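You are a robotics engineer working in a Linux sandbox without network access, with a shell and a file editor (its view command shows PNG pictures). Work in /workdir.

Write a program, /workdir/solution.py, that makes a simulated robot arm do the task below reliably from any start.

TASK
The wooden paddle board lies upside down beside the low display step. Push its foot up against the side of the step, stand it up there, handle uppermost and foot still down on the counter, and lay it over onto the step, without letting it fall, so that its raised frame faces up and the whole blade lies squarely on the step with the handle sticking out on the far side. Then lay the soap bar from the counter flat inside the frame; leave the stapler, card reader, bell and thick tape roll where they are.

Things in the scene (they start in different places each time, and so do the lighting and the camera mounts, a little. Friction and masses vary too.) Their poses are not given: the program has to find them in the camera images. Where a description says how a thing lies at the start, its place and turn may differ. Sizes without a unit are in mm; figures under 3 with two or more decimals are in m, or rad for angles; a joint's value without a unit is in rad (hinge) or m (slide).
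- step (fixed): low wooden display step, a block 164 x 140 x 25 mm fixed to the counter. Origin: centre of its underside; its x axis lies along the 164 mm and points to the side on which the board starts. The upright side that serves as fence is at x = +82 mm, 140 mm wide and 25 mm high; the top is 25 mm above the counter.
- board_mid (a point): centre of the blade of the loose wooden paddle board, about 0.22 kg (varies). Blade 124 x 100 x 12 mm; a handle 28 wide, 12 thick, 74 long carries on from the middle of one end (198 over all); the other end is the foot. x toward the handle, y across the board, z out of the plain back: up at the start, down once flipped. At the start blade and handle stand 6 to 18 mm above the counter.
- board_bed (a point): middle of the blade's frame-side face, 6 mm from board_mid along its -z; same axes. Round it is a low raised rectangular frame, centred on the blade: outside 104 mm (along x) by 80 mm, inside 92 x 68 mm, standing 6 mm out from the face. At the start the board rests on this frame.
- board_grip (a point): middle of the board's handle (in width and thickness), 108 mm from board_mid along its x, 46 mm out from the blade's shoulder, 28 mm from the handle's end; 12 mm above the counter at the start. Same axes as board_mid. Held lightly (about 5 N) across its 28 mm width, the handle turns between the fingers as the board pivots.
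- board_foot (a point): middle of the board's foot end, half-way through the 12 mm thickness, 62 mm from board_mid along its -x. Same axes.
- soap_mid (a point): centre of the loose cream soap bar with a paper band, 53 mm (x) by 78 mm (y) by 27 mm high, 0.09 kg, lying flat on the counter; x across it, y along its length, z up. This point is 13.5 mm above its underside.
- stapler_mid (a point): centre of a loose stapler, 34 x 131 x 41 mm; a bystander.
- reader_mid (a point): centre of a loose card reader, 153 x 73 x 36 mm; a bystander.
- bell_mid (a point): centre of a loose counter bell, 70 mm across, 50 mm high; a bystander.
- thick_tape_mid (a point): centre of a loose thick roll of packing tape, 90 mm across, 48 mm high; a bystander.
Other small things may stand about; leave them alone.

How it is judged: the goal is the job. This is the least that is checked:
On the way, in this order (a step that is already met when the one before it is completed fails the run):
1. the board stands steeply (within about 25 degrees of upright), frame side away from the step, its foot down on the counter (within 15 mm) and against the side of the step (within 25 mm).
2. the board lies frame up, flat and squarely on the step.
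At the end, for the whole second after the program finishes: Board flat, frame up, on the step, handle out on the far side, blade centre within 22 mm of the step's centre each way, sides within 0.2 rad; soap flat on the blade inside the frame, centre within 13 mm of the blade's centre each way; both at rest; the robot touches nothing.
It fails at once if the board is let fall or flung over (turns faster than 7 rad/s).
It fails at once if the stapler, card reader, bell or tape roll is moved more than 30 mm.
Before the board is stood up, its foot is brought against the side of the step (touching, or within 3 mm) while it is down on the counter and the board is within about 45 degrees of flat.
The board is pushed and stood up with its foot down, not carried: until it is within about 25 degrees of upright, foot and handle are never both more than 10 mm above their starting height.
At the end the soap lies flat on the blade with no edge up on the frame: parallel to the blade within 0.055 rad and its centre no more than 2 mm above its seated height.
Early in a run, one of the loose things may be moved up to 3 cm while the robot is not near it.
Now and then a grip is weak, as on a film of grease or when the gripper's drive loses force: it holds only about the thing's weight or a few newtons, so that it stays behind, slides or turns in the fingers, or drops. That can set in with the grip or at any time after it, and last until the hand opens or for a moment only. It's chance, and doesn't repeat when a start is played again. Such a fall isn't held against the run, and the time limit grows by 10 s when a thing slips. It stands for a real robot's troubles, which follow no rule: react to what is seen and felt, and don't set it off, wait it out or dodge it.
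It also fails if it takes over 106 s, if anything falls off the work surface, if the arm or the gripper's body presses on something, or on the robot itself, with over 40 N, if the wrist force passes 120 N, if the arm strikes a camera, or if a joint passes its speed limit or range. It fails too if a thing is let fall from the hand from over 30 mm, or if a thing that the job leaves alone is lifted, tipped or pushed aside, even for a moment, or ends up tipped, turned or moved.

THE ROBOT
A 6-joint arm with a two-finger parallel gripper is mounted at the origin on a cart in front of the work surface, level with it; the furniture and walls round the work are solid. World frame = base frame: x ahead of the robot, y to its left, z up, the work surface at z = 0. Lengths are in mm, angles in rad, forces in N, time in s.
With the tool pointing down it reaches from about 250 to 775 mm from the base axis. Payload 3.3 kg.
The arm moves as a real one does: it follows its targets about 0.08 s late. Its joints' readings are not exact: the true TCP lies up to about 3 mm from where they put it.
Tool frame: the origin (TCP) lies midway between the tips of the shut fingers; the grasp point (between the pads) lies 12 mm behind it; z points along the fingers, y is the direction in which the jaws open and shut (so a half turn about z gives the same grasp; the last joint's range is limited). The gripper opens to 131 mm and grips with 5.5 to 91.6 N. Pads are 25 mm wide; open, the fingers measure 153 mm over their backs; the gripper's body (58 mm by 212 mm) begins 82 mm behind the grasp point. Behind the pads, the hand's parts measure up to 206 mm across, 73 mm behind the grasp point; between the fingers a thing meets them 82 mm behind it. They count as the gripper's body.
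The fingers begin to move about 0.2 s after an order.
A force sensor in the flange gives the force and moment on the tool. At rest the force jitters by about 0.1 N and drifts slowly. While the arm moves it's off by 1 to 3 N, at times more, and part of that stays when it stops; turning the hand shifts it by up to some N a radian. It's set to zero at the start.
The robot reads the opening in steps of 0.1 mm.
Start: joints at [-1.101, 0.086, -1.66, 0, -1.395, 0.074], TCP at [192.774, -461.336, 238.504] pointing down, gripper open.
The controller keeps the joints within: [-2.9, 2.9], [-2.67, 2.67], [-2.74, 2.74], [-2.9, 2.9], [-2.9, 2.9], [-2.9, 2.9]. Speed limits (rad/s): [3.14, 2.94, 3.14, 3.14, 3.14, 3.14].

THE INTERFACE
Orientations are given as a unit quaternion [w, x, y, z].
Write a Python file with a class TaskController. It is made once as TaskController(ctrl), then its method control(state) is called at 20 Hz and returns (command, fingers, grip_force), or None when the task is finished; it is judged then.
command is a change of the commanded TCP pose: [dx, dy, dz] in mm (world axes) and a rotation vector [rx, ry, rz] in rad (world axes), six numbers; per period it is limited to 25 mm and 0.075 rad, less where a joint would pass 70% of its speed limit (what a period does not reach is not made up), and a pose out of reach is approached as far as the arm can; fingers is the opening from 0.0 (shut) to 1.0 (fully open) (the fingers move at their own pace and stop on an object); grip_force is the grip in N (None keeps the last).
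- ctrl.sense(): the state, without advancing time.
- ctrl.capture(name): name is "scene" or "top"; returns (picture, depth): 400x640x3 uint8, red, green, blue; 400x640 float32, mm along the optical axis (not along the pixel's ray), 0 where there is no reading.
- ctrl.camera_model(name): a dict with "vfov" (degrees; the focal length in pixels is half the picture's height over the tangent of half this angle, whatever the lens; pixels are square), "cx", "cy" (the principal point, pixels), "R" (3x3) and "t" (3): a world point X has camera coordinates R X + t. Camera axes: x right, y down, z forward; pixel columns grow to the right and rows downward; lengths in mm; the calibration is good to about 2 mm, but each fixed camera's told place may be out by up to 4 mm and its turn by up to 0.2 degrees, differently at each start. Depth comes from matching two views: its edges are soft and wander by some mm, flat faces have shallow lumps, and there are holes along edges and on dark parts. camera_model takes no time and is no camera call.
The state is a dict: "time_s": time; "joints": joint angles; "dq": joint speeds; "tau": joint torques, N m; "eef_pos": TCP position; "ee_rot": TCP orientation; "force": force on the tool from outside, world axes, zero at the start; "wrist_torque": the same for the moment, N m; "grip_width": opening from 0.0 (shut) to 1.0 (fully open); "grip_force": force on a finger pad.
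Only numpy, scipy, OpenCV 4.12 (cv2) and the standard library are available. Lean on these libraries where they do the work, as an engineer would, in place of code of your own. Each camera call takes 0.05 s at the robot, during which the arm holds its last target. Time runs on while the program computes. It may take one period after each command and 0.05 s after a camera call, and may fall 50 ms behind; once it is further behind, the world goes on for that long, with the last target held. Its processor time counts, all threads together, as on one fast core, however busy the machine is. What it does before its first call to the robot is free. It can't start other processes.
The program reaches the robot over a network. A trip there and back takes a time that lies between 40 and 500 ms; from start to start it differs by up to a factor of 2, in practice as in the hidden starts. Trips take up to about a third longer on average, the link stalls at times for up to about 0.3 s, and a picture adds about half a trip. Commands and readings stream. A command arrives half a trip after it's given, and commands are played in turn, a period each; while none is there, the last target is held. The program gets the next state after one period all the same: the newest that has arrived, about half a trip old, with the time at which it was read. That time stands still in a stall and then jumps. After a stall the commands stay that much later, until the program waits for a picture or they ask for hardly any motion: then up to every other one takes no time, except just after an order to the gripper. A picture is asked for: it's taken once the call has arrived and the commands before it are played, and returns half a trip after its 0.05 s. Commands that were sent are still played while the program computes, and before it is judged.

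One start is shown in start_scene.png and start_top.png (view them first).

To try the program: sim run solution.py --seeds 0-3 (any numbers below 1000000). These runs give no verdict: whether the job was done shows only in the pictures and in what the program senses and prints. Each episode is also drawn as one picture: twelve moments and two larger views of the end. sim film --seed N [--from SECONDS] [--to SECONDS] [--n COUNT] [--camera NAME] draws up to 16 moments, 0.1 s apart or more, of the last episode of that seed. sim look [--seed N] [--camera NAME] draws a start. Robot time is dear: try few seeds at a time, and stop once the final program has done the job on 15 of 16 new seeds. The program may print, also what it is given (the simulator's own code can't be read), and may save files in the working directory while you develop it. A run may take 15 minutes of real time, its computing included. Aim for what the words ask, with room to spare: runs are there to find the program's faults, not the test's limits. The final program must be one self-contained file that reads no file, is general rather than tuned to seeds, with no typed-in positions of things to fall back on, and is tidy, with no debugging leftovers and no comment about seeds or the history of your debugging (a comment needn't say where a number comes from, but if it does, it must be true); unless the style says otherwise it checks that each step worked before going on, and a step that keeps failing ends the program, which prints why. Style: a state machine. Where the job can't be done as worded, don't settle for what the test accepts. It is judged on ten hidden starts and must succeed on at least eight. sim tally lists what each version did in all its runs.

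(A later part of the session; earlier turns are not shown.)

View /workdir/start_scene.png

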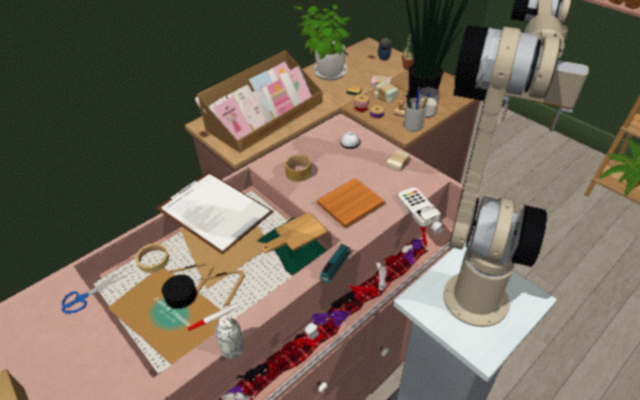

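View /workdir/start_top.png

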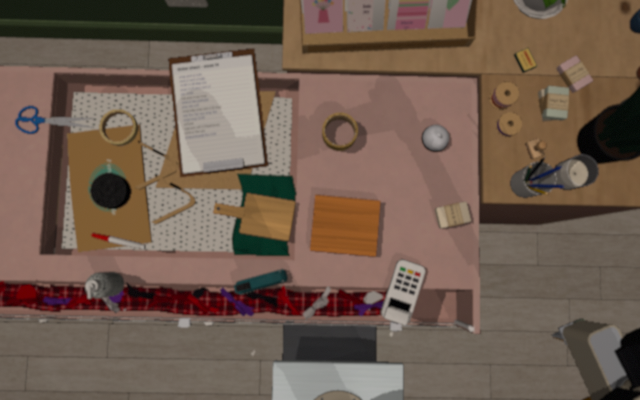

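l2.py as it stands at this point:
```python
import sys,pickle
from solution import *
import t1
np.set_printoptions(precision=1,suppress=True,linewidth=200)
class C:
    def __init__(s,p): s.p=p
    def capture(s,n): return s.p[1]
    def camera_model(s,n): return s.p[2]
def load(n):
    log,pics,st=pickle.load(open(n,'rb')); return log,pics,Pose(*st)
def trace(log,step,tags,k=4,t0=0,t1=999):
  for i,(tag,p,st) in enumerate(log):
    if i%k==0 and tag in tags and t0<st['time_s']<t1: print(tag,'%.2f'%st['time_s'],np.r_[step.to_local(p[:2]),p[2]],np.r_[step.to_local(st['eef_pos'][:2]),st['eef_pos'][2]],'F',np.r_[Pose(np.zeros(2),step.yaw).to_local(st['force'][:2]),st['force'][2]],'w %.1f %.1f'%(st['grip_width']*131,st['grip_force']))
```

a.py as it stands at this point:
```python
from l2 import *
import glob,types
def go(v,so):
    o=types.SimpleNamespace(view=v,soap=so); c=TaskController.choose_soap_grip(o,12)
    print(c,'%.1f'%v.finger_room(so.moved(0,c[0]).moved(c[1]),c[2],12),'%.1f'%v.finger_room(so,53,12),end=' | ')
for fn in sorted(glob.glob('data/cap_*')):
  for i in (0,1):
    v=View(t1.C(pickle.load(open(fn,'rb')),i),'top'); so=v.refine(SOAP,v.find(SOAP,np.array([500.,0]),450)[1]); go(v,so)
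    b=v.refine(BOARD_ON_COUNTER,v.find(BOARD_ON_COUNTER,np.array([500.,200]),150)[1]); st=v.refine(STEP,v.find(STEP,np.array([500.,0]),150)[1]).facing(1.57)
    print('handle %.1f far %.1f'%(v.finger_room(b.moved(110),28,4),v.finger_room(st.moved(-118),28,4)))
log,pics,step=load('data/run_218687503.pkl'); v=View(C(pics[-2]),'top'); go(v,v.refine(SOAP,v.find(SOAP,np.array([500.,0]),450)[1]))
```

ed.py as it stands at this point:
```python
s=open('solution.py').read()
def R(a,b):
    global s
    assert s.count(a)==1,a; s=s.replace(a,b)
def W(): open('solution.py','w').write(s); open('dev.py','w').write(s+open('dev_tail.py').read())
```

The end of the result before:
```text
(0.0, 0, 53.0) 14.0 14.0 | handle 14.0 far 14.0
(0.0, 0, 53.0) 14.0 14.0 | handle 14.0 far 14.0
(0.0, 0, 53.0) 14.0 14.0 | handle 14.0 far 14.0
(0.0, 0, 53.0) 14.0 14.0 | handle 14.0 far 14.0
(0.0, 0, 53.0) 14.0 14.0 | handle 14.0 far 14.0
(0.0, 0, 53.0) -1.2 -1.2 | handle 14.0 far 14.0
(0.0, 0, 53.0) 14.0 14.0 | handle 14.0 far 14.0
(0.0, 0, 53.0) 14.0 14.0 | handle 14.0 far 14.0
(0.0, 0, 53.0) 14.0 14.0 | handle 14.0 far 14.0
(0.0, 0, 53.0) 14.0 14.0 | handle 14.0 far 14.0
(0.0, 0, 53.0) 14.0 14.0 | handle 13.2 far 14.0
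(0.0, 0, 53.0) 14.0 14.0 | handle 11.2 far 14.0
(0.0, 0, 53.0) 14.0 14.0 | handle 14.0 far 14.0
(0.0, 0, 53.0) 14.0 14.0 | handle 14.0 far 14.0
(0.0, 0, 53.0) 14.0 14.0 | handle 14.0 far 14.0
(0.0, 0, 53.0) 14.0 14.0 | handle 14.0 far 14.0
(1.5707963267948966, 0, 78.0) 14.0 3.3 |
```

```bash
cd /workdir; cat > a.py <<'E'
from l2 import *
import glob
fn=sorted(glob.glob('data/cap_*'))[2]; ims=[]
for i in (0,1):
    v=View(t1.C(pickle.load(open(fn,'rb')),i),'top'); sc,g=v.find(SOAP,np.array([500.,0]),450); so=v.refine(SOAP,g); print(sc,g,so)
    ims.append(t1.draw(v,[(SOAP,so)],27,420,620,-420,-220,.4))
    v.colour=cv2.applyColorMap(np.nan_to_num(v.height*5+30).clip(0,255).astype('u1'),20)[...,::-1].astype('f4')/1.3
    ims.append(t1.draw(v,[(SOAP,so)],27,420,620,-420,-220,.4))
cv2.imwrite('o.png',np.hstack(ims))
E
python3 a.py
```

View /workdir/o.png

```text
0.7260715961456299 Pose(xy=array([ 525. , -312.5]), yaw=np.float64(2.303834612632515)) Pose(xy=array([ 521.5, -308.8]), yaw=np.float64(2.3635984602242224))
0.7219007611274719 Pose(xy=array([ 345. , -147.5]), yaw=np.float64(0.20943951023931956)) Pose(xy=array([ 351. , -143.6]), yaw=np.float64(0.31814956053011906))
```

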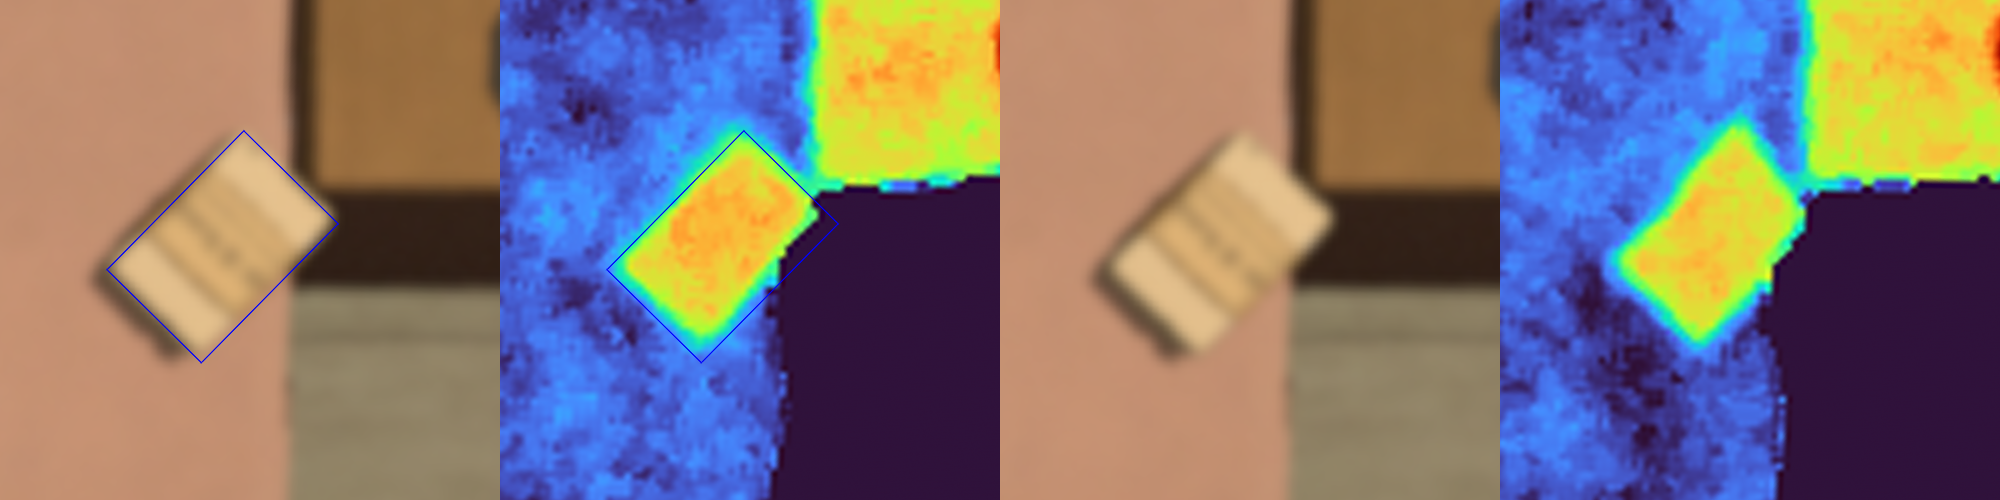

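```bash
cd /workdir; python3 - <<'E'
from ed import *
R("clear = np.nan_to_num(np.clip((misfit - 4) / 5, 0, 1), nan=0.5)","clear = np.nan_to_num(np.clip((misfit / (shape.top - shape.bottom) - 0.33) / 0.4, 0, 1), nan=0.5)")
W()
E
cat > a.py <<'E'
from l2 import *
import glob,copy
vs=[View(t1.C(pickle.load(open(fn,'rb')),i),'top') for fn in sorted(glob.glob('data/cap_*')) for i in (0,1)]
vs+=[View(C(load(f)[1][-2]),'top') for f in sorted(glob.glob('data/run_*'))[2:]]
for v in vs:
    c=np.array([500.,0]); sc,g=v.find(SOAP,c,450); so=v.refine(SOAP,g)
    w=copy.copy(v); w.height=np.where(np.linalg.norm(v.points[...,:2]-g.xy,axis=-1)<50,0,v.height).astype('f4'); s2,g2=w.find(SOAP,c,450)
    col=v.face(v.colour,SOAP,so); c2=v.face(v.colour,SOAP,g2); cc=np.median(v.colour[(abs(v.height)<3)&in_reach(v.points[...,:2])],0)
    print('%.2f'%sc,g.xy,'false %.2f'%s2,g2.xy,'step %.2f'%v.find(STEP,c,300)[0],100*chromaticity(col/cc*100),100*chromaticity(c2/cc*100),cc)
E
python3 a.py
```

```text
0.79 [ 547.5 -252.5] false 0.57 [ 582.5 -392.5] step 0.86 [32.9 36.2 30.6] [36.9 35.9 26.8] [147.  111.8  95. ]
0.79 [ 547.5 -252.5] false 0.53 [ 572.5 -390. ] step 0.88 [32.9 36.1 30.6] [36.9 35.9 26.8] [147.  111.8  95.1]
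0.69 [ 555. -310.] false 0.52 [ 572.5 -395. ] step 0.90 [32.8 36.3 30.6] [36.9 35.9 26.8] [151.5 114.9 100.4]
0.70 [ 555.  -312.5] false 0.54 [ 572.5 -395. ] step 0.90 [32.8 36.2 30.6] [36.9 35.9 26.8] [151.2 114.8 100.3]
0.69 [ 525. -310.] false 0.53 [ 577.5 -385. ] step 0.89 [33.  36.3 30.4] [37.1 36.1 26.4] [150.  110.3  87.1]
0.64 [ 525.  -307.5] false 0.56 [ 577.5 -382.5] step 0.87 [33.  36.2 30.5] [37.1 36.  26.4] [150.  110.3  87.1]
0.83 [ 505.  -212.5] false 0.52 [ 572.5 -390. ] step 0.85 [32.9 36.1 30.7] [35.7 36.7 27.2] [148.3 111.3  93. ]
0.84 [ 505.  -212.5] false 0.57 [ 582.5 -390. ] step 0.86 [32.8 36.1 30.7] [35.7 36.7 27.2] [148.3 111.3  93. ]
0.80 [ 560.  -282.5] false 0.49 [527.5  67.5] step 0.90 [31.1 36.4 32.2] [48.7 34.1 16.7] [156.3 131.  110.2]
0.84 [ 560. -285.] false 0.50 [ 572.5 -390. ] step 0.90 [31.1 36.5 32.1] [35.7 34.2 29.6] [156.3 131.  110.2]
0.75 [ 520. -250.] false 0.58 [ 577.5 -387.5] step 0.89 [31.3 36.4 32. ] [35.7 33.9 29.9] [155.3 130.9 106.1]
0.82 [ 520. -250.] false 0.53 [ 572.5 -387.5] step 0.87 [31.3 36.4 31.9] [35.6 33.8 30. ] [155.3 130.8 106.1]
0.82 [ 622.5 -257.5] false 0.54 [ 577.5 -395. ] step 0.89 [31.5 36.2 32. ] [36.4 34.5 28.6] [139.9 115.2 101.9]
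0.76 [ 622.5 -257.5] false 0.52 [ 575.  -392.5] step 0.87 [31.5 36.2 32. ] [36.4 34.5 28.6] [140.  115.1 101.9]
0.81 [ 502.5 -232.5] false 0.54 [ 580.  -387.5] step 0.86 [31.4 37.1 31.2] [34.9 36.1 28.4] [143.1 108.5  93.1]
0.79 [ 502.5 -232.5] false 0.56 [ 580.  -387.5] step 0.89 [31.4 37.1 31.2] [34.9 36.1 28.5] [143.2 108.6  93.1]
0.74 [ 547.5 -297.5] false 0.55 [ 575. -385.] step 0.43 [32.9 36.  30.7] [37.1 36.1 26.4] [151.1 111.2  87.9]
0.84 [ 517.5 -202.5] false 0.54 [ 577.5 -390. ] step 0.34 [32.7 36.3 30.7] [35.6 36.7 27.2] [149.7 112.4  94. ]
0.83 [ 550. -270.] false 0.53 [ 582.5 -392.5] step 0.36 [32.9 36.1 30.6] [36.9 35.9 26.8] [148.2 112.8  95.9]
0.80 [ 575.  -302.5] false 0.54 [ 582.5 -392.5] step 0.38 [32.9 36.2 30.7] [36.9 35.9 26.7] [152.3 115.7 101.1]
0.83 [ 575.  -292.5] false 0.54 [ 390. -200.] step 0.36 [31.1 36.5 32.1] [28.6 33.1 38. ] [159.  133.1 112.1]
0.84 [ 495.  -237.5] false 0.56 [ 575.  -387.5] step 0.35 [31.4 36.5 31.8] [35.6 33.9 30. ] [157.6 132.6 107.6]
```

```bash
cd /workdir; python3 - <<'E'
from ed import *
R("""                     * cv2.matchTemplate(clear, rim / rim.sum(), cv2.TM_CCORR) * allowed)""","""                     * cv2.matchTemplate(clear, rim / rim.sum(), cv2.TM_CCORR) ** 2 * allowed)""")
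R("            score = (cv2.match","            # The rim counts twice, so that a corner or an end of a larger thing scores low.\n            score = (cv2.match")
W()
E
python3 a.py | cut -c1-75; cat > b.py <<'E'
from l2 import *
import glob
for f in sorted(glob.glob('data/run_*')):
    log,pics,step=load(f); o=[]
    for p in pics:
        if p[0]!='top': continue
        v=View(C(p),'top')
        if p[3]=='survey': o.append('(%.2f %.2f)'%(v.find(BOARD_ON_COUNTER,step.moved(144).xy,180)[0],v.find(BOARD_ON_STEP,step.xy,90)[0]))
        else: o.append('%.2f'%v.find(BLADE_ON_COUNTER,step.moved(160).xy,55)[0])
    print(*o)
E
python3 b.py
```

```text
0.75 [ 547.5 -252.5] false 0.39 [ 672.5 -267.5] step 0.77 [32.9 36.2 30.6] 
0.77 [ 547.5 -252.5] false 0.43 [ 672.5 -265. ] step 0.79 [32.9 36.1 30.6] 
0.54 [ 552.5 -307.5] false 0.35 [ 665. -165.] step 0.86 [32.8 36.3 30.6] [2
0.54 [ 552.5 -310. ] false 0.44 [ 662.5 -160. ] step 0.86 [32.8 36.3 30.7] 
0.62 [ 525. -310.] false 0.37 [ 365.  -147.5] step 0.84 [33.  36.3 30.4] [2
0.57 [ 525.  -307.5] false 0.38 [ 360. -140.] step 0.80 [33.  36.2 30.5] [2
0.79 [ 505.  -212.5] false 0.39 [ 695.  -212.5] step 0.77 [32.9 36.  30.8] 
0.82 [ 505.  -212.5] false 0.36 [ 687.5 -212.5] step 0.80 [32.8 36.1 30.7] 
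0.71 [ 560.  -282.5] false 0.34 [ 725.  -227.5] step 0.84 [31.1 36.4 32.2] 
0.78 [ 560. -285.] false 0.38 [ 725. -225.] step 0.85 [31.1 36.5 32.1] [29.
0.59 [ 522.5 -250. ] false 0.37 [ 575.  -387.5] step 0.84 [31.4 36.4 31.9] 
0.71 [ 520. -250.] false 0.34 [ 717.5 -227.5] step 0.80 [31.3 36.4 31.9] [3
0.74 [ 622.5 -257.5] false 0.35 [ 717.5 -175. ] step 0.86 [31.5 36.2 32. ] 
0.67 [ 622.5 -257.5] false 0.33 [ 575.  -392.5] step 0.82 [31.5 36.2 32. ] 
0.78 [ 502.5 -232.5] false 0.42 [ 675.  -207.5] step 0.79 [31.4 37.1 31.2] 
0.75 [ 502.5 -232.5] false 0.40 [ 675.  -207.5] step 0.85 [31.4 37.1 31.2] 
0.67 [ 547.5 -297.5] false 0.39 [ 360. -140.] step 0.42 [32.9 36.  30.7] [2
0.78 [ 517.5 -202.5] false 0.40 [ 695. -215.] step 0.34 [32.7 36.3 30.7] [2
0.78 [ 550. -270.] false 0.43 [ 672.5 -265. ] step 0.35 [32.9 36.1 30.6] [2
0.76 [ 575. -300.] false 0.34 [ 665. -165.] step 0.34 [32.9 36.2 30.7] [28.
0.74 [ 575.  -292.5] false 0.40 [ 392.5 -200. ] step 0.35 [31.1 36.5 32.1] 
0.79 [ 495.  -237.5] false 0.35 [ 572.5 -387.5] step 0.31 [31.4 36.5 31.8] 
(0.81 0.13) 0.76 0.56 0.58 (0.70 0.14) 0.56 0.63 0.60 (0.63 0.13) 0.60 0.60 0.54 (0.70 0.12) 0.59 0.58 0.58 (0.69 0.13)
(0.78 0.05) 0.78 0.68 0.63 (0.80 0.07) 0.82 0.79 0.67 (0.78 0.06) 0.80 0.75 0.61 (0.79 0.05) 0.79 0.77 0.65 (0.80 0.06)
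(0.78 0.05) 0.77 0.77 0.65 (0.42 0.78) (0.41 0.82) (0.45 0.79)
(0.80 0.10) 0.81 0.55 0.61 (0.38 0.81) (0.40 0.67) (0.40 0.73)
(0.81 0.13) 0.83 0.57 0.52 (0.62 0.13) 0.63 0.54 0.62 (0.32 0.79) (0.33 0.78) (0.26 0.71)
(0.83 0.13) 0.79 0.62 0.56 0.59 (0.28 0.86) (0.31 0.87)
(0.81 0.05) 0.78 0.61 0.67 (0.43 0.73) (0.45 0.80)
(0.81 0.06) 0.75 0.66 0.62 (0.35 0.75) (0.38 0.76)
```

```bash
cd /workdir; python3 - <<'E'
from ed import *
R("""    loaded: bool = False    # something may lie on it
""","""    loaded: bool = False    # something may lie on it
    tint: tuple = None      # its colour divided by the counter's, as shares of red, green and blue
""")
R("SOAP = Shape(rectangle(SOAP_LENGTH, SOAP_WIDTH), 0.0, SOAP_HEIGHT)","SOAP = Shape(rectangle(SOAP_LENGTH, SOAP_WIDTH), 0.0, SOAP_HEIGHT, tint=(0.32, 0.365, 0.315))")
R("""def chromaticity(colour):
    return colour / (colour.sum(axis=-1, keepdims=True) + 1.0)


""","")
R("""        self.height = self.points[..., 2].astype(np.float32)
""","""        self.height = self.points[..., 2].astype(np.float32)
        self.counter_colour = np.median(self.colour[(np.abs(self.height) < 3) & in_reach(points[..., :2])], axis=0)
""")
R("radius, tint=None):","radius):")
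R("""        if tint is not None:
            off_tint = np.linalg.norm(chromaticity(self.sample(self.colour, grid, shape.top)) - tint, axis=-1)
            level *= np.nan_to_num(np.clip((0.07 - off_tint) / 0.03, 0, 1))
""","""        if shape.tint:
            colour = (self.sample(self.colour, grid, shape.top) + 1) / self.counter_colour
            off_tint = np.linalg.norm(colour / colour.sum(axis=-1, keepdims=True) - shape.tint, axis=-1)
            level *= np.nan_to_num(np.interp(off_tint, [0.04, 0.07], [1.0, 0.35]))
""")
R("        self.soap_tint = None\n","")
R("centre, radius, self.soap_tint), z)","centre, radius), z)")
R("""        shape = SOAP.raised(self.soap_underside)
        self.soap = self.view.refine(shape, rough)
        if self.soap_tint is None:
            self.soap_tint = chromaticity(self.view.face(self.view.colour, shape, self.soap))
""","""        self.soap = self.view.refine(SOAP.raised(self.soap_underside), rough)
""")
R('''    def face(self, image, shape, pose):
        """The image's median over the middle of a rectangular shape's top face."""''','''    def top_height(self, shape, pose):
        """The measured height of a rectangular shape's top face."""''')
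R("np.nanmedian(self.sample(image, pose.to_world(grid), shape.top), axis=(0, 1))","float(np.nanmedian(self.sample(self.height, pose.to_world(grid), shape.top)))")
R("self.view.face(self.view.height, SOAP.raised(level), rough)","self.view.top_height(SOAP.raised(level), rough)")
R("""        if score < 0.4:
            raise StepFailed("the soap""","""        if score < 0.3:
            raise StepFailed("the soap""")
R("""        if score < 0.4:
            raise StepFailed("the blade""","""        if score < 0.3:
            raise StepFailed("the blade""")
R("if score < 0.45:","if score < 0.5:")
W()
E
cat > a.py <<'E'
from l2 import *
import glob,copy
vs=[View(t1.C(pickle.load(open(fn,'rb')),i),'top') for fn in sorted(glob.glob('data/cap_*')) for i in (0,1)]
vs+=[View(C(load(f)[1][-2]),'top') for f in sorted(glob.glob('data/run_*'))[2:]]
for v in vs:
    c=np.array([500.,0]); sc,g=v.find(SOAP,c,450); so=v.refine(SOAP,g)
    w=copy.copy(v); w.height=np.where(np.linalg.norm(v.points[...,:2]-g.xy,axis=-1)<50,0,v.height).astype('f4'); s2,g2=w.find(SOAP,c,450)
    print('%.2f'%sc,g.xy,g.xy-so.xy,'%.0f'%np.degrees(g.yaw-so.yaw),'false %.2f'%s2,g2.xy,'h %.1f'%v.top_height(SOAP,g))
for f in sorted(glob.glob('data/run_*'))[2:]:
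    v=View(C(load(f)[1][-1]),'top'); print(['%.2f'%v.find(SOAP.raised(z),np.array([500.,-120]),250)[0] for z in np.linspace(0,43,7)])
E
python3 a.py; sim run dev.py --seeds 6-9
```

```text
0.75 [ 547.5 -252.5] [-0.6  2. ] 2 false 0.18 [ 300.  -127.5] h 24.9
0.77 [ 547.5 -252.5] [-0.6  2. ] 2 false 0.18 [ 300.  -127.5] h 24.4
0.54 [ 552.5 -307.5] [0.6 6.2] 5 false 0.19 [ 500.  -372.5] h 27.4
0.54 [ 552.5 -310. ] [0.5 3.6] 5 false 0.17 [ 262.5 -342.5] h 27.6
0.62 [ 525. -310.] [ 3.5 -1. ] -4 false 0.17 [ 257.5 -175. ] h 26.5
0.57 [ 525.  -307.5] [2.7 0.5] 3 false 0.17 [ 360.  -137.5] h 25.0
0.79 [ 505.  -212.5] [ 0.2 -0.7] 4 false 0.23 [ 570. -390.] h 25.7
0.82 [ 505.  -212.5] [ 0.2 -0.6] 4 false 0.25 [ 580. -390.] h 28.1
0.59 [ 560.  -282.5] [5.1 2.1] 2 false 0.20 [ 562.5 -390. ] h 28.8
0.66 [ 560. -285.] [ 5.  -0.3] -5 false 0.23 [ 570. -390.] h 27.2
0.52 [ 522.5 -250. ] [0.6 0.5] 13 false 0.31 [ 575.  -387.5] h 26.3
0.62 [ 520. -250.] [-2.   0.4] 1 false 0.26 [ 572.5 -387.5] h 27.3
0.67 [ 622.5 -257.5] [4.  0.3] 1 false 0.23 [ 577.5 -395. ] h 26.6
0.61 [ 622.5 -257.5] [4.3 0.5] 1 false 0.23 [ 575.  -392.5] h 26.8
0.73 [ 502.5 -232.5] [3.7 4.1] -5 false 0.32 [ 577.5 -387.5] h 26.8
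0.72 [ 502.5 -232.5] [3.6 4.2] -4 false 0.34 [ 580.  -387.5] h 25.9
0.67 [ 547.5 -297.5] [4.1 3.1] 9 false 0.18 [242.5 277.5] h 26.0
0.78 [ 517.5 -202.5] [-2.  -0.4] 4 false 0.23 [ 577.5 -387.5] h 27.9
0.78 [ 550. -270.] [-1.   1.6] 2 false 0.19 [ 302.5 -132.5] h 24.4
0.76 [ 575. -300.] [2.7 5. ] -0 false 0.16 [ 415.  -167.5] h 28.2
0.63 [ 575.  -292.5] [2.5 1.3] 1 false 0.23 [ 570. -390.] h 27.9
0.69 [ 495.  -237.5] [ 4.  -0.1] 1 false 0.30 [ 572.5 -387.5] h 27.2
['0.17', '0.18', '0.17', '0.17', '0.21', '0.77', '0.41']
['0.18', '0.18', '0.14', '0.14', '0.15', '0.74', '0.64']
['0.18', '0.19', '0.16', '0.16', '0.18', '0.64', '0.49']
['0.17', '0.21', '0.16', '0.17', '0.22', '0.76', '0.39']
['0.18', '0.19', '0.13', '0.13', '0.19', '0.63', '0.33']
['0.21', '0.27', '0.16', '0.11', '0.18', '0.65', '0.46']
seed 6: ran (79.28 s, 5.31 s of it while the program computed)
  peaks (forces smoothed over 0.04 s; joint_speed as a share of its limit): {'wrist_N': 10.3, 'joint_speed': 0.43}
  printed:
    0.0 survey board/step [191.4  -0.5] -4.8deg bias [2.1 0.3] R 172.0
       touch None lowest 4.0
    10.7 grip_board 
    12.9 line_up board/step [150.2  -1.1] 0.1deg bias [-2.3 -0.3] R 171.0
    15.5 s: PUSH failed: the foot is not pressed to the fence (gap 6.1 mm, 1.1 N).
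    21.9 survey board/step [150.4  -0. ] 0.3deg bias [-2.3 -0.3] R 171.0
       touch None lowest 4.0
    32.0 grip_board 
    32.5 line_up board/step [150.2  -0.1] 1.0deg bias [-0.5 -0.1] R 171.8
    35.1 push board/step [145.  -3.] 0.2deg bias [-0.5 -0.1] R 169.2 F [-6.5  8.   2.5] R 169.2
       stand n=430 slope -0.04 foot 18.9
    40.5 stand_up  F [0.5 1.  7. ] R 162.5
       touch 10.0 lowest 4.0
    52.8 set_down 
    57.2 survey board/step [-1.3 -1.7] 0.9deg bias [-0.5 -0.1] R 162.5 soap/board [292.8  65.1] 44.1deg z 0
       touch None lowest 12.0
    65.1 grip_soap 
       touch 48.7 lowest 41.0
    71.8 place_soap 
    76.1 survey board/step [-1.2 -1.6] 0.9deg bias [-0.5 -0.1] R 162.5 soap/board [-2.3  2.7] 0.7deg z 37
    76.1 s: the board lies on the step with the soap in its frame.
    25:0.84 18:0.78 18:0.78 37:0.07 18:0.77 18:0.67 18:0.69 18:0.61 18:0.68 37:0.07 18:0.61 18:0.63 18:0.53 18:0.26 37:0.85 27:0.71 18:0.45 37:0.84 27:0.19 34:0.24 41:0.18 48:0.20 55:0.26 62:0.70 70:0.20
    data/run_219309444.pkl
seed 7: ran (59.38 s, 3.92 s of it while the program computed)
  peaks (forces smoothed over 0.04 s; joint_speed as a share of its limit): {'wrist_N': 9.52, 'joint_speed': 0.41}
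  printed:
    0.0 survey board/step [184.8  13.5] 7.6deg bias [-2.   0.8] R 172.0
       touch None lowest 4.0
    10.9 grip_board 
    11.8 line_up board/step [150.5  -0.1] 1.0deg bias [-0.2  0.6] R 171.5
    14.6 push board/step [144.8  -2.1] 0.4deg bias [-0.2  0.6] R 168.8 F [ 2.4  7.8 -1.3] R 168.8
       stand n=314 slope 0.05 foot 13.8
    19.9 stand_up  F [3.6 0.5 8.4] R 162.1
       touch 8.1 lowest 4.0
    32.9 set_down 
    37.2 survey board/step [ 2.1 -2.4] 0.9deg bias [-0.2  0.6] R 162.1 soap/board [267.  -28.7] -2.3deg z 0
       touch None lowest 12.0
    45.8 grip_soap 
       touch 49.0 lowest 41.0
    52.2 place_soap 
    56.5 survey board/step [ 2.2 -2.4] 0.8deg bias [-0.2  0.6] R 162.1 soap/board [-0.   0.9] 1.1deg z 37
    56.5 s: the board lies on the step with the soap in its frame.
    25:0.84 18:0.80 18:0.81 37:0.06 18:0.78 18:0.76 18:0.63 18:0.38 37:0.86 27:0.72 18:0.42 37:0.84 27:0.16 34:0.18 41:0.13 48:0.13 55:0.21 62:0.72 70:0.37
    data/run_219271950.pkl
seed 8: ran (57.48 s, 4.48 s of it while the program computed)
  peaks (forces smoothed over 0.04 s; joint_speed as a share of its limit): {'wrist_N': 9.1, 'joint_speed': 0.45}
  printed:
    0.0 survey board/step [207.7  -5.5] -2.7deg bias [ 2.9 -0.8] R 172.0
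       touch None lowest 4.0
    10.6 grip_board 
    13.0 line_up board/step [148.4  -0.7] -0.1deg bias [-2.7 -1.4] R 172.3
    15.1 push board/step [145.6  -1.1] 0.5deg bias [-2.7 -1.4] R 170.0 F [ 0.3  8.6 -1.6] R 170.0
       stand n=400 slope 0.00 foot 19.5
    20.5 stand_up  F [2.8 0.6 7.8] R 163.6
       touch 9.2 lowest 4.0
    32.9 set_down 
    36.8 survey board/step [0.2 6.2] 1.8deg bias [-2.7 -1.4] R 163.6 soap/board [259.  -12.9] -0.2deg z 0
       touch None lowest 12.0
    44.5 grip_soap 
       touch 48.9 lowest 41.0
    50.6 place_soap 
    54.5 survey board/step [0.2 6.2] 1.7deg bias [-2.7 -1.4] R 163.6 soap/board [-0.3 -0.9] 1.5deg z 37
    54.5 s: the board lies on the step with the soap in its frame.
    25:0.86 18:0.82 18:0.82 37:0.09 18:0.77 18:0.57 18:0.55 18:0.62 18:0.33 37:0.76 27:0.64 18:0.35 37:0.75 27:0.17 34:0.15 41:0.14 48:0.12 55:0.15 62:0.64 70:0.49
    data/run_219273674.pkl
seed 9: ran (80.0 s, 4.35 s of it while the program computed)
  peaks (forces smoothed over 0.04 s; joint_speed as a share of its limit): {'wrist_N': 21.71, 'joint_speed': 0.44}
  printed:
    0.0 survey board/step [201.7  16.3] 10.3deg bias [-3.4  0.8] R 172.0
       touch None lowest 4.0
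    10.5 grip_board 
    13.0 line_up board/step [149.9  -0. ] 0.1deg bias [-6.7  0.5] R 171.2
    15.5 s: PUSH failed: the foot is not pressed to the fence (gap 6.1 mm, 1.7 N).
    21.5 survey board/step [149.8  -0.3] -0.2deg bias [-6.7  0.5] R 171.2
       touch None lowest 4.0
    31.4 grip_board 
    31.9 line_up board/step [150.   -0.9] 0.3deg bias [-7.1  0.4] R 172.0
    34.5 push board/step [144.5  -1.4] 0.9deg bias [-7.1  0.4] R 169.2 F [-0.5  8.2 -1.9] R 169.2
       stand n=374 slope 0.08 foot 9.5
    39.9 stand_up  F [0.3 0.8 4.8] R 162.5
       touch 7.9 lowest 4.0
    52.9 set_down 
    57.5 survey board/step [3.5 0.3] 0.4deg bias [-7.1  0.4] R 162.5 soap/board [ 173.5 -130.5] -29.8deg z 0
       touch None lowest 12.0
    64.7 grip_soap 
       touch 42.7 lowest 41.0
    72.0 place_soap 
    77.4 survey board/step [3.6 0.4] 0.5deg bias [-7.1  0.4] R 162.5 soap/board [-0.1  1.1] 0.6deg z 37
    77.4 s: the board lies on the step with the soap in its frame.
    25:0.81 18:0.81 18:0.81 37:0.09 18:0.79 18:0.81 18:0.68 18:0.73 18:0.75 37:0.09 18:0.74 18:0.72 18:0.58 18:0.57 37:0.89 27:0.72 18:0.58 37:0.89 27:0.15 34:0.17 41:0.13 48:0.10 55:0.14 62:0.60 70:0.59
    data/run_219321723.pkl
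seed 6 drawn, picture: /workdir/pics/film_22_6.png
seed 7 drawn, picture: /workdir/pics/film_22_7.png
seed 8 drawn, picture: /workdir/pics/film_22_8.png
seed 9 drawn, picture: /workdir/pics/film_22_9.png
4 run
```

```bash
cd /workdir; cat > a.py <<'E'
from l2 import *
log,pics,step=load('data/run_219309444.pkl')
trace(log,step,('grip_board','line_up','push','stand_up'),3,t0=29,t1=37)
trace(log,step,('set_down','withdraw'),2,t0=51,t1=53.8)
log,pics,step=load('data/run_219321723.pkl')
trace(log,step,('grip_soap','place_soap'),4,t0=62,t1=73)
trace(log,step,('stand_up',),5,t0=34,t1=73)
a=max(log,key=lambda l:np.linalg.norm(l[2]['force'])); print(a[0],a[2]['time_s'],a[2]['force'])
E
python3 a.py
```

View /workdir/pics/film_22_9.png

```text
grip_board 29.02 [260.4   2.8  24. ] [261.1   1.   32.2] F [ 0.  -0.4  0.4] w 56.0 0.0
grip_board 29.17 [260.4   2.8  22.6] [261.    1.4  27.9] F [-0.4 -0.8 -0.4] w 56.0 0.0
grip_board 29.32 [260.4   2.8  20.3] [260.4   2.7  24.9] F [ 0.  -0.2  0. ] w 56.0 0.0
grip_board 29.48 [260.4   2.8  18.1] [260.4   2.8  24.8] F [-0.1 -0.3  0.4] w 56.0 0.0
grip_board 29.62 [260.4   2.8  16.1] [260.5   2.3  23.4] F [-0.3 -1.  -0. ] w 56.0 0.0
grip_board 29.77 [260.4   2.8  13.9] [260.3   2.8  20.5] F [-0.8  0.1  0.3] w 56.0 0.0
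grip_board 29.93 [260.4   2.8  11.6] [260.3   2.9  18.2] F [0.1 0.  0.4] w 56.0 0.0
grip_board 30.07 [260.4   2.8   9.4] [260.3   2.8  16.2] F [-0.  -0.1  0.1] w 56.0 0.0
grip_board 30.23 [260.4   2.8   7.1] [260.3   2.8  14.1] F [-0.2  0.1  0.4] w 56.0 0.0
grip_board 30.38 [260.4   2.8   4.9] [260.3   2.9  11.8] F [-1.   0.2  0.2] w 56.0 0.0
grip_board 30.52 [260.4   2.8   4. ] [260.3   2.9   9.5] F [-0.6  0.2  0.6] w 56.0 0.0
grip_board 30.68 [260.4   2.8   4. ] [260.3   2.8   7.3] F [ 0.  -0.2  0.3] w 56.0 0.0
grip_board 30.82 [260.4   2.8   4. ] [260.3   2.9   5.1] F [-0.3 -0.5 -0. ] w 56.0 0.0
grip_board 30.98 [260.4   2.8   4. ] [260.2   3.    4.2] F [-0.2 -0.5  0.6] w 56.0 0.0
grip_board 31.12 [260.4   2.8   4. ] [260.2   3.    4.1] F [-0.1 -0.1  0.6] w 56.0 0.0
grip_board 31.27 [260.4   2.8   4. ] [260.2   3.    4.1] F [-0.2 -0.4  0.4] w 56.0 0.0
grip_board 31.41 [260.4   2.8   4. ] [260.2   3.    4.1] F [-0.1 -0.4  0.7] w 56.0 0.0
grip_board 31.57 [260.4   2.8   4. ] [260.2   3.    4.1] F [-0.2 -0.4  0.7] w 47.2 0.0
grip_board 31.72 [260.4   2.8   4. ] [260.2   3.    4.1] F [-0.2 -0.4  0.5] w 36.0 0.0
grip_board 31.88 [260.4   2.8   4. ] [260.2   3.    4.1] F [-0.3  0.8  1.5] w 27.9 19.9
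grip_board 32.02 [260.4   2.8   4. ] [260.2   3.    4.1] F [-0.6  0.8  1.2] w 27.9 19.9
line_up 32.17 [260.2   2.6   4. ] [260.2   3.    4.1] F [-0.2  1.   1.3] w 27.9 19.9
line_up 32.33 [260.    2.3   4. ] [260.2   3.    4.1] F [-0.3  0.7  1.5] w 27.9 19.9
line_up 32.48 [260.    2.3   4. ] [260.2   3.    4.1] F [-0.4  0.5  1.2] w 27.9 19.9
push 33.54 [260.    2.3   4. ] [259.6   2.8   4.1] F [ 1.  -0.2  0.5] w 27.9 19.9
push 33.69 [260.    2.3   4. ] [259.6   2.7   4.2] F [-0.2  0.3 -0.2] w 27.9 19.9
push 33.84 [259.3   2.2   4. ] [259.6   2.4   4.4] F [-0.4  0.3 -0.1] w 28.1 5.5
push 33.99 [257.5   1.9   4. ] [259.6   2.2   4.5] F [-0.2  0.5 -0.3] w 28.1 5.5
push 34.14 [254.9   1.4   4. ] [259.6   2.1   4.5] F [ 0.1  0.2 -0.3] w 28.1 5.5
push 34.29 [252.3   0.9   4. ] [259.    1.9   4.5] F [ 0.5 -0.2 -0.7] w 28.1 5.5
push 34.43 [250.5   0.6   4. ] [257.4   1.2   4.5] F [ 0.7 -0.4 -0.8] w 28.1 5.5
push 34.59 [249.8   0.5   4. ] [254.9   0.2   4.5] F [ 4.2 -0.8 -1.9] w 28.1 5.5
push 34.74 [249.8   0.5   4. ] [253.5  -0.6   4.5] F [ 8.3  2.8 -0.3] w 28.2 5.5
push 34.89 [249.8   0.5   4. ] [251.8  -0.7   4.2] F [8.  4.2 2. ] w 28.2 5.5
push 35.04 [249.8   0.5   4. ] [251.2  -0.7   4.1] F [8.3 4.8 3. ] w 28.2 5.5
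stand_up 35.98 [251.2   0.5   4.1] [251.2  -0.7   4.1] F [8.5 5.  2.7] w 28.2 5.5
stand_up 36.13 [251.2   0.5   5.5] [251.2  -0.7   4.1] F [8.5 4.8 2.9] w 28.2 5.5
stand_up 36.28 [251.3   0.5   8.6] [251.2  -0.7   4.1] F [8.4 5.  2.6] w 28.2 5.5
stand_up 36.43 [251.2   0.5  13.3] [251.2  -0.7   4.1] F [8.5 4.8 2.8] w 28.2 5.5
stand_up 36.58 [250.9   0.5  19.5] [251.2  -0.8   4.4] F [ 7.5  3.2 -1.2] w 28.2 5.5
stand_up 36.73 [250.2   0.5  27.1] [251.1  -0.6   6.9] F [ 6.1  1.6 -1.7] w 28.2 5.5
stand_up 36.88 [248.7   0.5  35.9] [250.8   0.1  11.1] F [ 6.2 -0.5 -2.1] w 28.1 5.5
set_down 51.08 [-117.5    0.5   11.1] [-117.8    0.5   14.2] F [-1.1 -0.1 -0.5] w 27.9 5.5
set_down 51.17 [-117.5    0.5   10.5] [-117.8    0.5   13.6] F [-0.8 -0.5 -0.5] w 27.9 5.5
set_down 51.27 [-117.5    0.5    9.9] [-117.8    0.5   13. ] F [-1.  -0.3 -0.7] w 27.9 5.5
set_down 51.38 [-117.5    0.5    9.3] [-117.8    0.5   12.4] F [-0.9 -0.5 -0.2] w 27.9 5.5
set_down 51.48 [-117.5    0.5    8.7] [-117.8    0.5   11.8] F [-0.8 -0.5  0.1] w 27.9 5.5
set_down 51.58 [-117.5    0.5    8.1] [-117.8    0.5   11.2] F [-1.1 -0.9 -0.6] w 27.9 5.5
set_down 51.67 [-117.5    0.5    7.5] [-117.8    0.5   10.6] F [-1.1 -0.5 -0.4] w 27.9 5.5
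set_down 51.77 [-117.5    0.5    6.9] [-117.8    0.5   10. ] F [-0.6  0.   4. ] w 27.9 5.5
set_down 51.88 [-117.5    0.5    7.5] [-117.8    0.4    9.7] F [-0.2  1.2  5.1] w 27.9 5.5
set_down 51.97 [-117.5    0.5    8.8] [-117.8    0.4    9.3] F [-0.9  1.7  5.2] w 27.9 5.5
set_down 52.08 [-117.5    0.5    9.9] [-117.8    0.4    8.4] F [-0.9  0.9  4.9] w 27.9 5.5
set_down 52.17 [-117.5    0.5   10.2] [-117.8    0.4    7.8] F [-1.3  0.5  4.6] w 27.9 5.5
set_down 52.27 [-117.5    0.5   10.5] [-117.8    0.4    7.5] F [-1.   0.1  4.9] w 27.9 5.5
set_down 52.37 [-117.5    0.5   10.8] [-117.8    0.4    7.5] F [-1.4  0.5  5. ] w 27.9 5.5
set_down 52.47 [-117.5    0.5   11.1] [-117.8    0.4    7.4] F [-1.4  0.2  4.7] w 27.9 5.5
set_down 52.58 [-117.5    0.5   11.4] [-117.8    0.5    7.7] F [-2.4 -3.   2.5] w 27.9 5.5
set_down 52.67 [-117.5    0.5   11.7] [-117.7    0.9    8.5] F [-0.6 -2.9  2.8] w 27.9 5.5
set_down 52.77 [-117.5    0.5   12. ] [-117.6    1.3    9.5] F [-0.5 -0.8 -1.3] w 27.9 5.5
withdraw 52.88 [-117.5    0.5   12. ] [-117.5    1.7   10. ] F [-0.1 -0.9 -1.2] w 27.9 5.5
withdraw 52.98 [-117.5    0.5   12. ] [-117.5    1.7   10.5] F [-0.3 -1.  -1.5] w 27.9 5.5
withdraw 53.07 [-117.5    0.5   12. ] [-117.4    1.7   10.9] F [-0.2 -1.  -1.4] w 27.9 5.5
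withdraw 53.17 [-117.5    0.5   12. ] [-117.5    1.7   11.3] F [-0.1 -1.1 -1.5] w 27.9 5.5
withdraw 53.27 [-117.5    0.5   12. ] [-117.5    1.7   11.6] F [ 0.2 -0.7 -1.1] w 27.9 5.5
withdraw 53.38 [-117.5    0.5   12. ] [-117.6    1.3   11.9] F [-0.3 -0.5  0.3] w 29.6 0.0
withdraw 53.48 [-117.5    0.5   12. ] [-117.7    0.8   12.2] F [-0.1 -0.7  0.3] w 46.3 0.0
withdraw 53.58 [-117.5    0.5   12.6] [-117.7    0.7   12.3] F [ 0.1 -0.6  0.7] w 51.2 0.0
withdraw 53.67 [-117.5    0.5   17.9] [-117.7    0.7   12.3] F [-0.1 -0.5  0.2] w 51.8 0.0
withdraw 53.77 [-117.5    0.5   27.7] [-117.8    0.6   12.3] F [-0.1 -0.3  0.3] w 52.0 0.0
grip_soap 62.15 [-169.6  136.7   26.8] [-169.8  136.6   32.5] F [-1.2  0.8 -0.3] w 81.0 0.0
grip_soap 62.35 [-169.6  136.7   24. ] [-170.1  136.3   31.4] F [-0.7  0.9 -0. ] w 81.0 0.0
grip_soap 62.55 [-169.6  136.7   21.2] [-169.9  136.7   27.7] F [-1.5  1.5 -0.2] w 81.0 0.0
grip_soap 62.75 [-169.6  136.7   18.2] [-169.8  136.7   24.7] F [-1.3  1.4  0. ] w 81.0 0.0
grip_soap 62.95 [-169.6  136.7   15.2] [-169.9  136.7   22.1] F [-1.3  1.1 -0. ] w 81.0 0.0
grip_soap 63.15 [-169.6  136.7   12.2] [-169.8  136.7   19.1] F [-1.1  1.5 -0.1] w 81.0 0.0
grip_soap 63.33 [-169.6  136.7   12. ] [-169.9  136.7   16.3] F [-1.4  1.1 -0. ] w 81.0 0.0
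grip_soap 63.55 [-169.6  136.7   12. ] [-169.8  136.7   13.1] F [-1.   1.2 -0.2] w 81.0 0.0
grip_soap 63.75 [-169.6  136.7   12. ] [-169.8  136.9   12.1] F [-1.5  1.3  0.4] w 81.0 0.0
grip_soap 63.95 [-169.6  136.7   12. ] [-169.7  136.9   12.1] F [-1.6  1.3  0.1] w 81.0 0.0
grip_soap 64.15 [-169.6  136.7   12. ] [-169.7  136.9   12.1] F [-1.6  1.4  0.2] w 81.0 0.0
grip_soap 64.35 [-169.6  136.7   12. ] [-169.7  136.9   12.1] F [-1.7  1.3  0.1] w 68.3 0.0
grip_soap 64.55 [-169.6  136.7   12. ] [-169.8  136.9   12.1] F [-1.5  1.5  0.2] w 53.1 20.0
grip_soap 64.74 [-169.6  136.7   12. ] [-169.8  136.9   12.2] F [-1.6  1.3  0.4] w 53.1 19.9
place_soap 64.95 [-169.6  136.7   19.4] [-169.8  136.9   12.2] F [-1.5  1.6  0.3] w 53.1 19.9
place_soap 65.14 [-169.6  136.7   37.9] [-169.7  136.9   12.1] F [-1.5  1.5 -0.1] w 53.1 19.9
place_soap 65.35 [-169.6  136.7   57.7] [-169.4  137.6   14.4] F [-1.7  1.  -2.3] w 53.1 19.9
place_soap 65.55 [-169.6  136.7   68.5] [-169.1  138.1   32.9] F [-1.   1.6 -2. ] w 53.1 19.9
place_soap 65.74 [-165.1  133.3   69. ] [-170.   136.4   54.6] F [-0.9  1.6 -1.3] w 53.1 19.9
place_soap 65.95 [-145.7  119.    69. ] [-170.1  136.3   68.5] F [-1.   1.3 -0.8] w 53.1 19.9
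place_soap 66.15 [-114.7   96.    69. ] [-168.8  135.7   69.9] F [-1.9  2.1 -1.9] w 53.1 19.9
place_soap 66.35 [-77.7  68.5  69. ] [-154.1  123.6   71.5] F [-0.   1.2 -0.7] w 53.1 19.9
place_soap 66.55 [-41.6  41.7  69. ] [-132.7  108.9   70.2] F [-1.8  2.3 -1.4] w 53.1 19.9
place_soap 66.75 [-13.1  20.5  69. ] [-97.5  82.8  70.2] F [-1.7  0.7 -1.3] w 53.1 19.9
place_soap 66.95 [ 2.7  8.9 69. ] [-59.9  54.9  70.2] F [-1.9  2.2 -1.1] w 53.1 19.9
place_soap 67.15 [ 4.7  7.3 66.8] [-26.4  30.1  70.1] F [-1.5  0.1 -2. ] w 53.1 19.9
place_soap 67.35 [ 4.7  7.3 60. ] [-3.5 13.2 69.6] F [ 0.2 -0.5 -1.6] w 53.1 19.9
place_soap 67.55 [ 4.7  7.3 60. ] [ 4.6  7.3 69.2] F [-0.5 -0.2 -0.8] w 53.1 19.9
place_soap 67.75 [ 4.7  7.3 60. ] [ 4.5  6.1 65.4] F [-0.3  0.4 -1.2] w 53.1 19.9
place_soap 67.95 [ 4.7  7.3 60. ] [ 4.7  7.3 60.6] F [-0.5  0.3 -1.4] w 53.2 5.5
place_soap 68.15 [ 4.7  7.3 60. ] [ 4.7  7.3 60.3] F [-0.6  0.4 -1.1] w 53.2 5.5
place_soap 68.35 [ 4.7  7.3 59.1] [ 4.7  7.5 60. ] F [-0.6  0.  -1.1] w 53.2 5.5
place_soap 68.55 [ 4.7  7.3 57.9] [ 4.7  7.5 60. ] F [-0.5  0.2 -1.1] w 53.2 5.5
place_soap 68.75 [ 4.7  7.3 56.7] [ 4.7  7.3 59.8] F [-0.8  0.1 -1.2] w 53.2 5.5
place_soap 68.95 [ 4.7  7.3 55.5] [ 4.6  7.  59.4] F [-0.2  0.6 -0.4] w 53.0 5.5
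place_soap 69.15 [ 4.7  7.3 54.5] [ 4.6  6.9 58.3] F [-0.6  0.6  0.2] w 53.1 5.5
place_soap 69.35 [ 4.7  7.3 53.3] [ 4.6  7.  56.5] F [-0.7  0.4  0.6] w 53.1 5.5
place_soap 69.55 [ 4.7  7.3 52.1] [ 4.6  7.1 55.3] F [-0.8 -0.1  0.5] w 53.1 5.5
place_soap 69.75 [ 4.7  7.3 50.9] [ 4.6  7.2 54.1] F [0.  0.1 0.6] w 53.1 5.5
place_soap 69.95 [ 4.7  7.3 49.7] [ 4.7  7.3 52.9] F [-0.8 -0.3  0.3] w 53.1 5.5
place_soap 70.15 [ 4.7  7.3 48.5] [ 4.7  7.3 51.7] F [-1.  -0.3  0.1] w 53.1 5.5
place_soap 70.35 [ 4.7  7.3 47.3] [ 4.7  7.3 50.4] F [-0.7 -0.6  0.1] w 53.1 5.5
place_soap 70.55 [ 4.7  7.3 46.1] [ 4.7  7.3 49.2] F [-0.5 -0.4  0.2] w 53.1 5.5
place_soap 70.75 [ 4.7  7.3 44.9] [ 4.7  7.3 48.1] F [-0.6 -0.3  0.3] w 53.1 5.5
place_soap 70.94 [ 4.7  7.3 43.7] [ 4.6  7.3 46.9] F [-0.2 -0.6  0.1] w 53.1 5.5
place_soap 71.15 [ 4.7  7.3 42.5] [ 4.7  7.3 45.6] F [-0.5  0.1  0.6] w 53.1 5.5
place_soap 71.35 [ 4.7  7.3 41.3] [ 4.7  7.3 44.4] F [-0.9  0.1  1.1] w 53.1 5.5
place_soap 71.55 [ 4.7  7.3 41. ] [ 4.6  7.3 43.2] F [-0.2 -0.3  0.9] w 53.1 5.5
place_soap 71.73 [ 4.7  7.3 41.4] [ 4.6  7.3 42.5] F [-0.2  1.9  7.8] w 53.1 9.4
place_soap 71.95 [ 4.7  7.3 42.7] [ 4.6  6.7 42.5] F [-0.2  2.2 11.5] w 53.1 11.4
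stand_up 35.46 [252.4   7.    4.8] [252.4   7.1   4.7] F [ 7.8  0.4 -1.8] w 28.1 5.5
stand_up 35.71 [252.5   7.   10. ] [252.4   7.1   4.7] F [ 7.8  0.7 -2. ] w 28.1 5.5
stand_up 35.95 [252.1   7.   19.5] [252.4   6.9   5.4] F [ 5.3  3.  -2. ] w 28.1 5.5
stand_up 36.21 [250.5   7.   32.9] [252.1   7.7  11.1] F [ 5.9 -0.5 -2.2] w 28.1 5.5
stand_up 36.45 [246.6   7.   49.3] [251.4   8.9  21.2] F [-0.6  1.2 -1.9] w 27.9 5.5
stand_up 36.71 [239.5   7.   67.5] [249.3   7.6  36.8] F [-0.7  0.7 -2.5] w 27.9 5.5
stand_up 36.96 [228.6   7.   86.2] [244.9   7.1  54.3] F [-0.3  0.4 -1.1] w 27.9 5.5
stand_up 37.21 [213.8   7.  105.3] [237.1   6.8  73. ] F [ 1.1  0.5 -1.2] w 27.9 5.5
stand_up 37.46 [195.9   7.  121.9] [225.2   6.7  92.1] F [ 3.  -0.5 -0.6] w 27.9 5.5
stand_up 37.70 [175.9   7.  134.9] [210.1   6.6 110.3] F [ 4.2 -0.1  2. ] w 27.9 5.5
stand_up 37.95 [155.4   7.  144.1] [191.5   6.7 126.2] F [ 4.7 -0.5  4.4] w 27.9 5.5
stand_up 38.20 [135.9   7.  149.6] [171.1   6.8 138.2] F [4.9 0.1 5.1] w 27.9 5.5
stand_up 38.46 [118.7   7.  152.2] [149.9   6.8 146.8] F [3.3 0.3 5.4] w 27.9 5.5
stand_up 38.71 [104.9   7.  152.9] [130.4   6.7 151.7] F [2.2 0.  6.1] w 27.9 5.5
stand_up 38.96 [ 95.2   7.  152.6] [113.7   6.7 153.9] F [1.1 0.2 7.5] w 27.9 5.5
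stand_up 39.19 [ 90.1   7.  152.3] [101.4   6.5 154.5] F [1.1 0.2 6.6] w 27.9 5.5
stand_up 39.46 [ 89.2   7.  152.2] [ 91.9   6.4 154.5] F [0.2 0.7 6.3] w 27.9 5.5
stand_up 39.71 [ 89.2   7.  152.2] [ 87.8   6.4 154.5] F [0.4 0.4 5. ] w 27.9 5.5
withdraw 74.05 [-11.4  -1.2  18.6]
```

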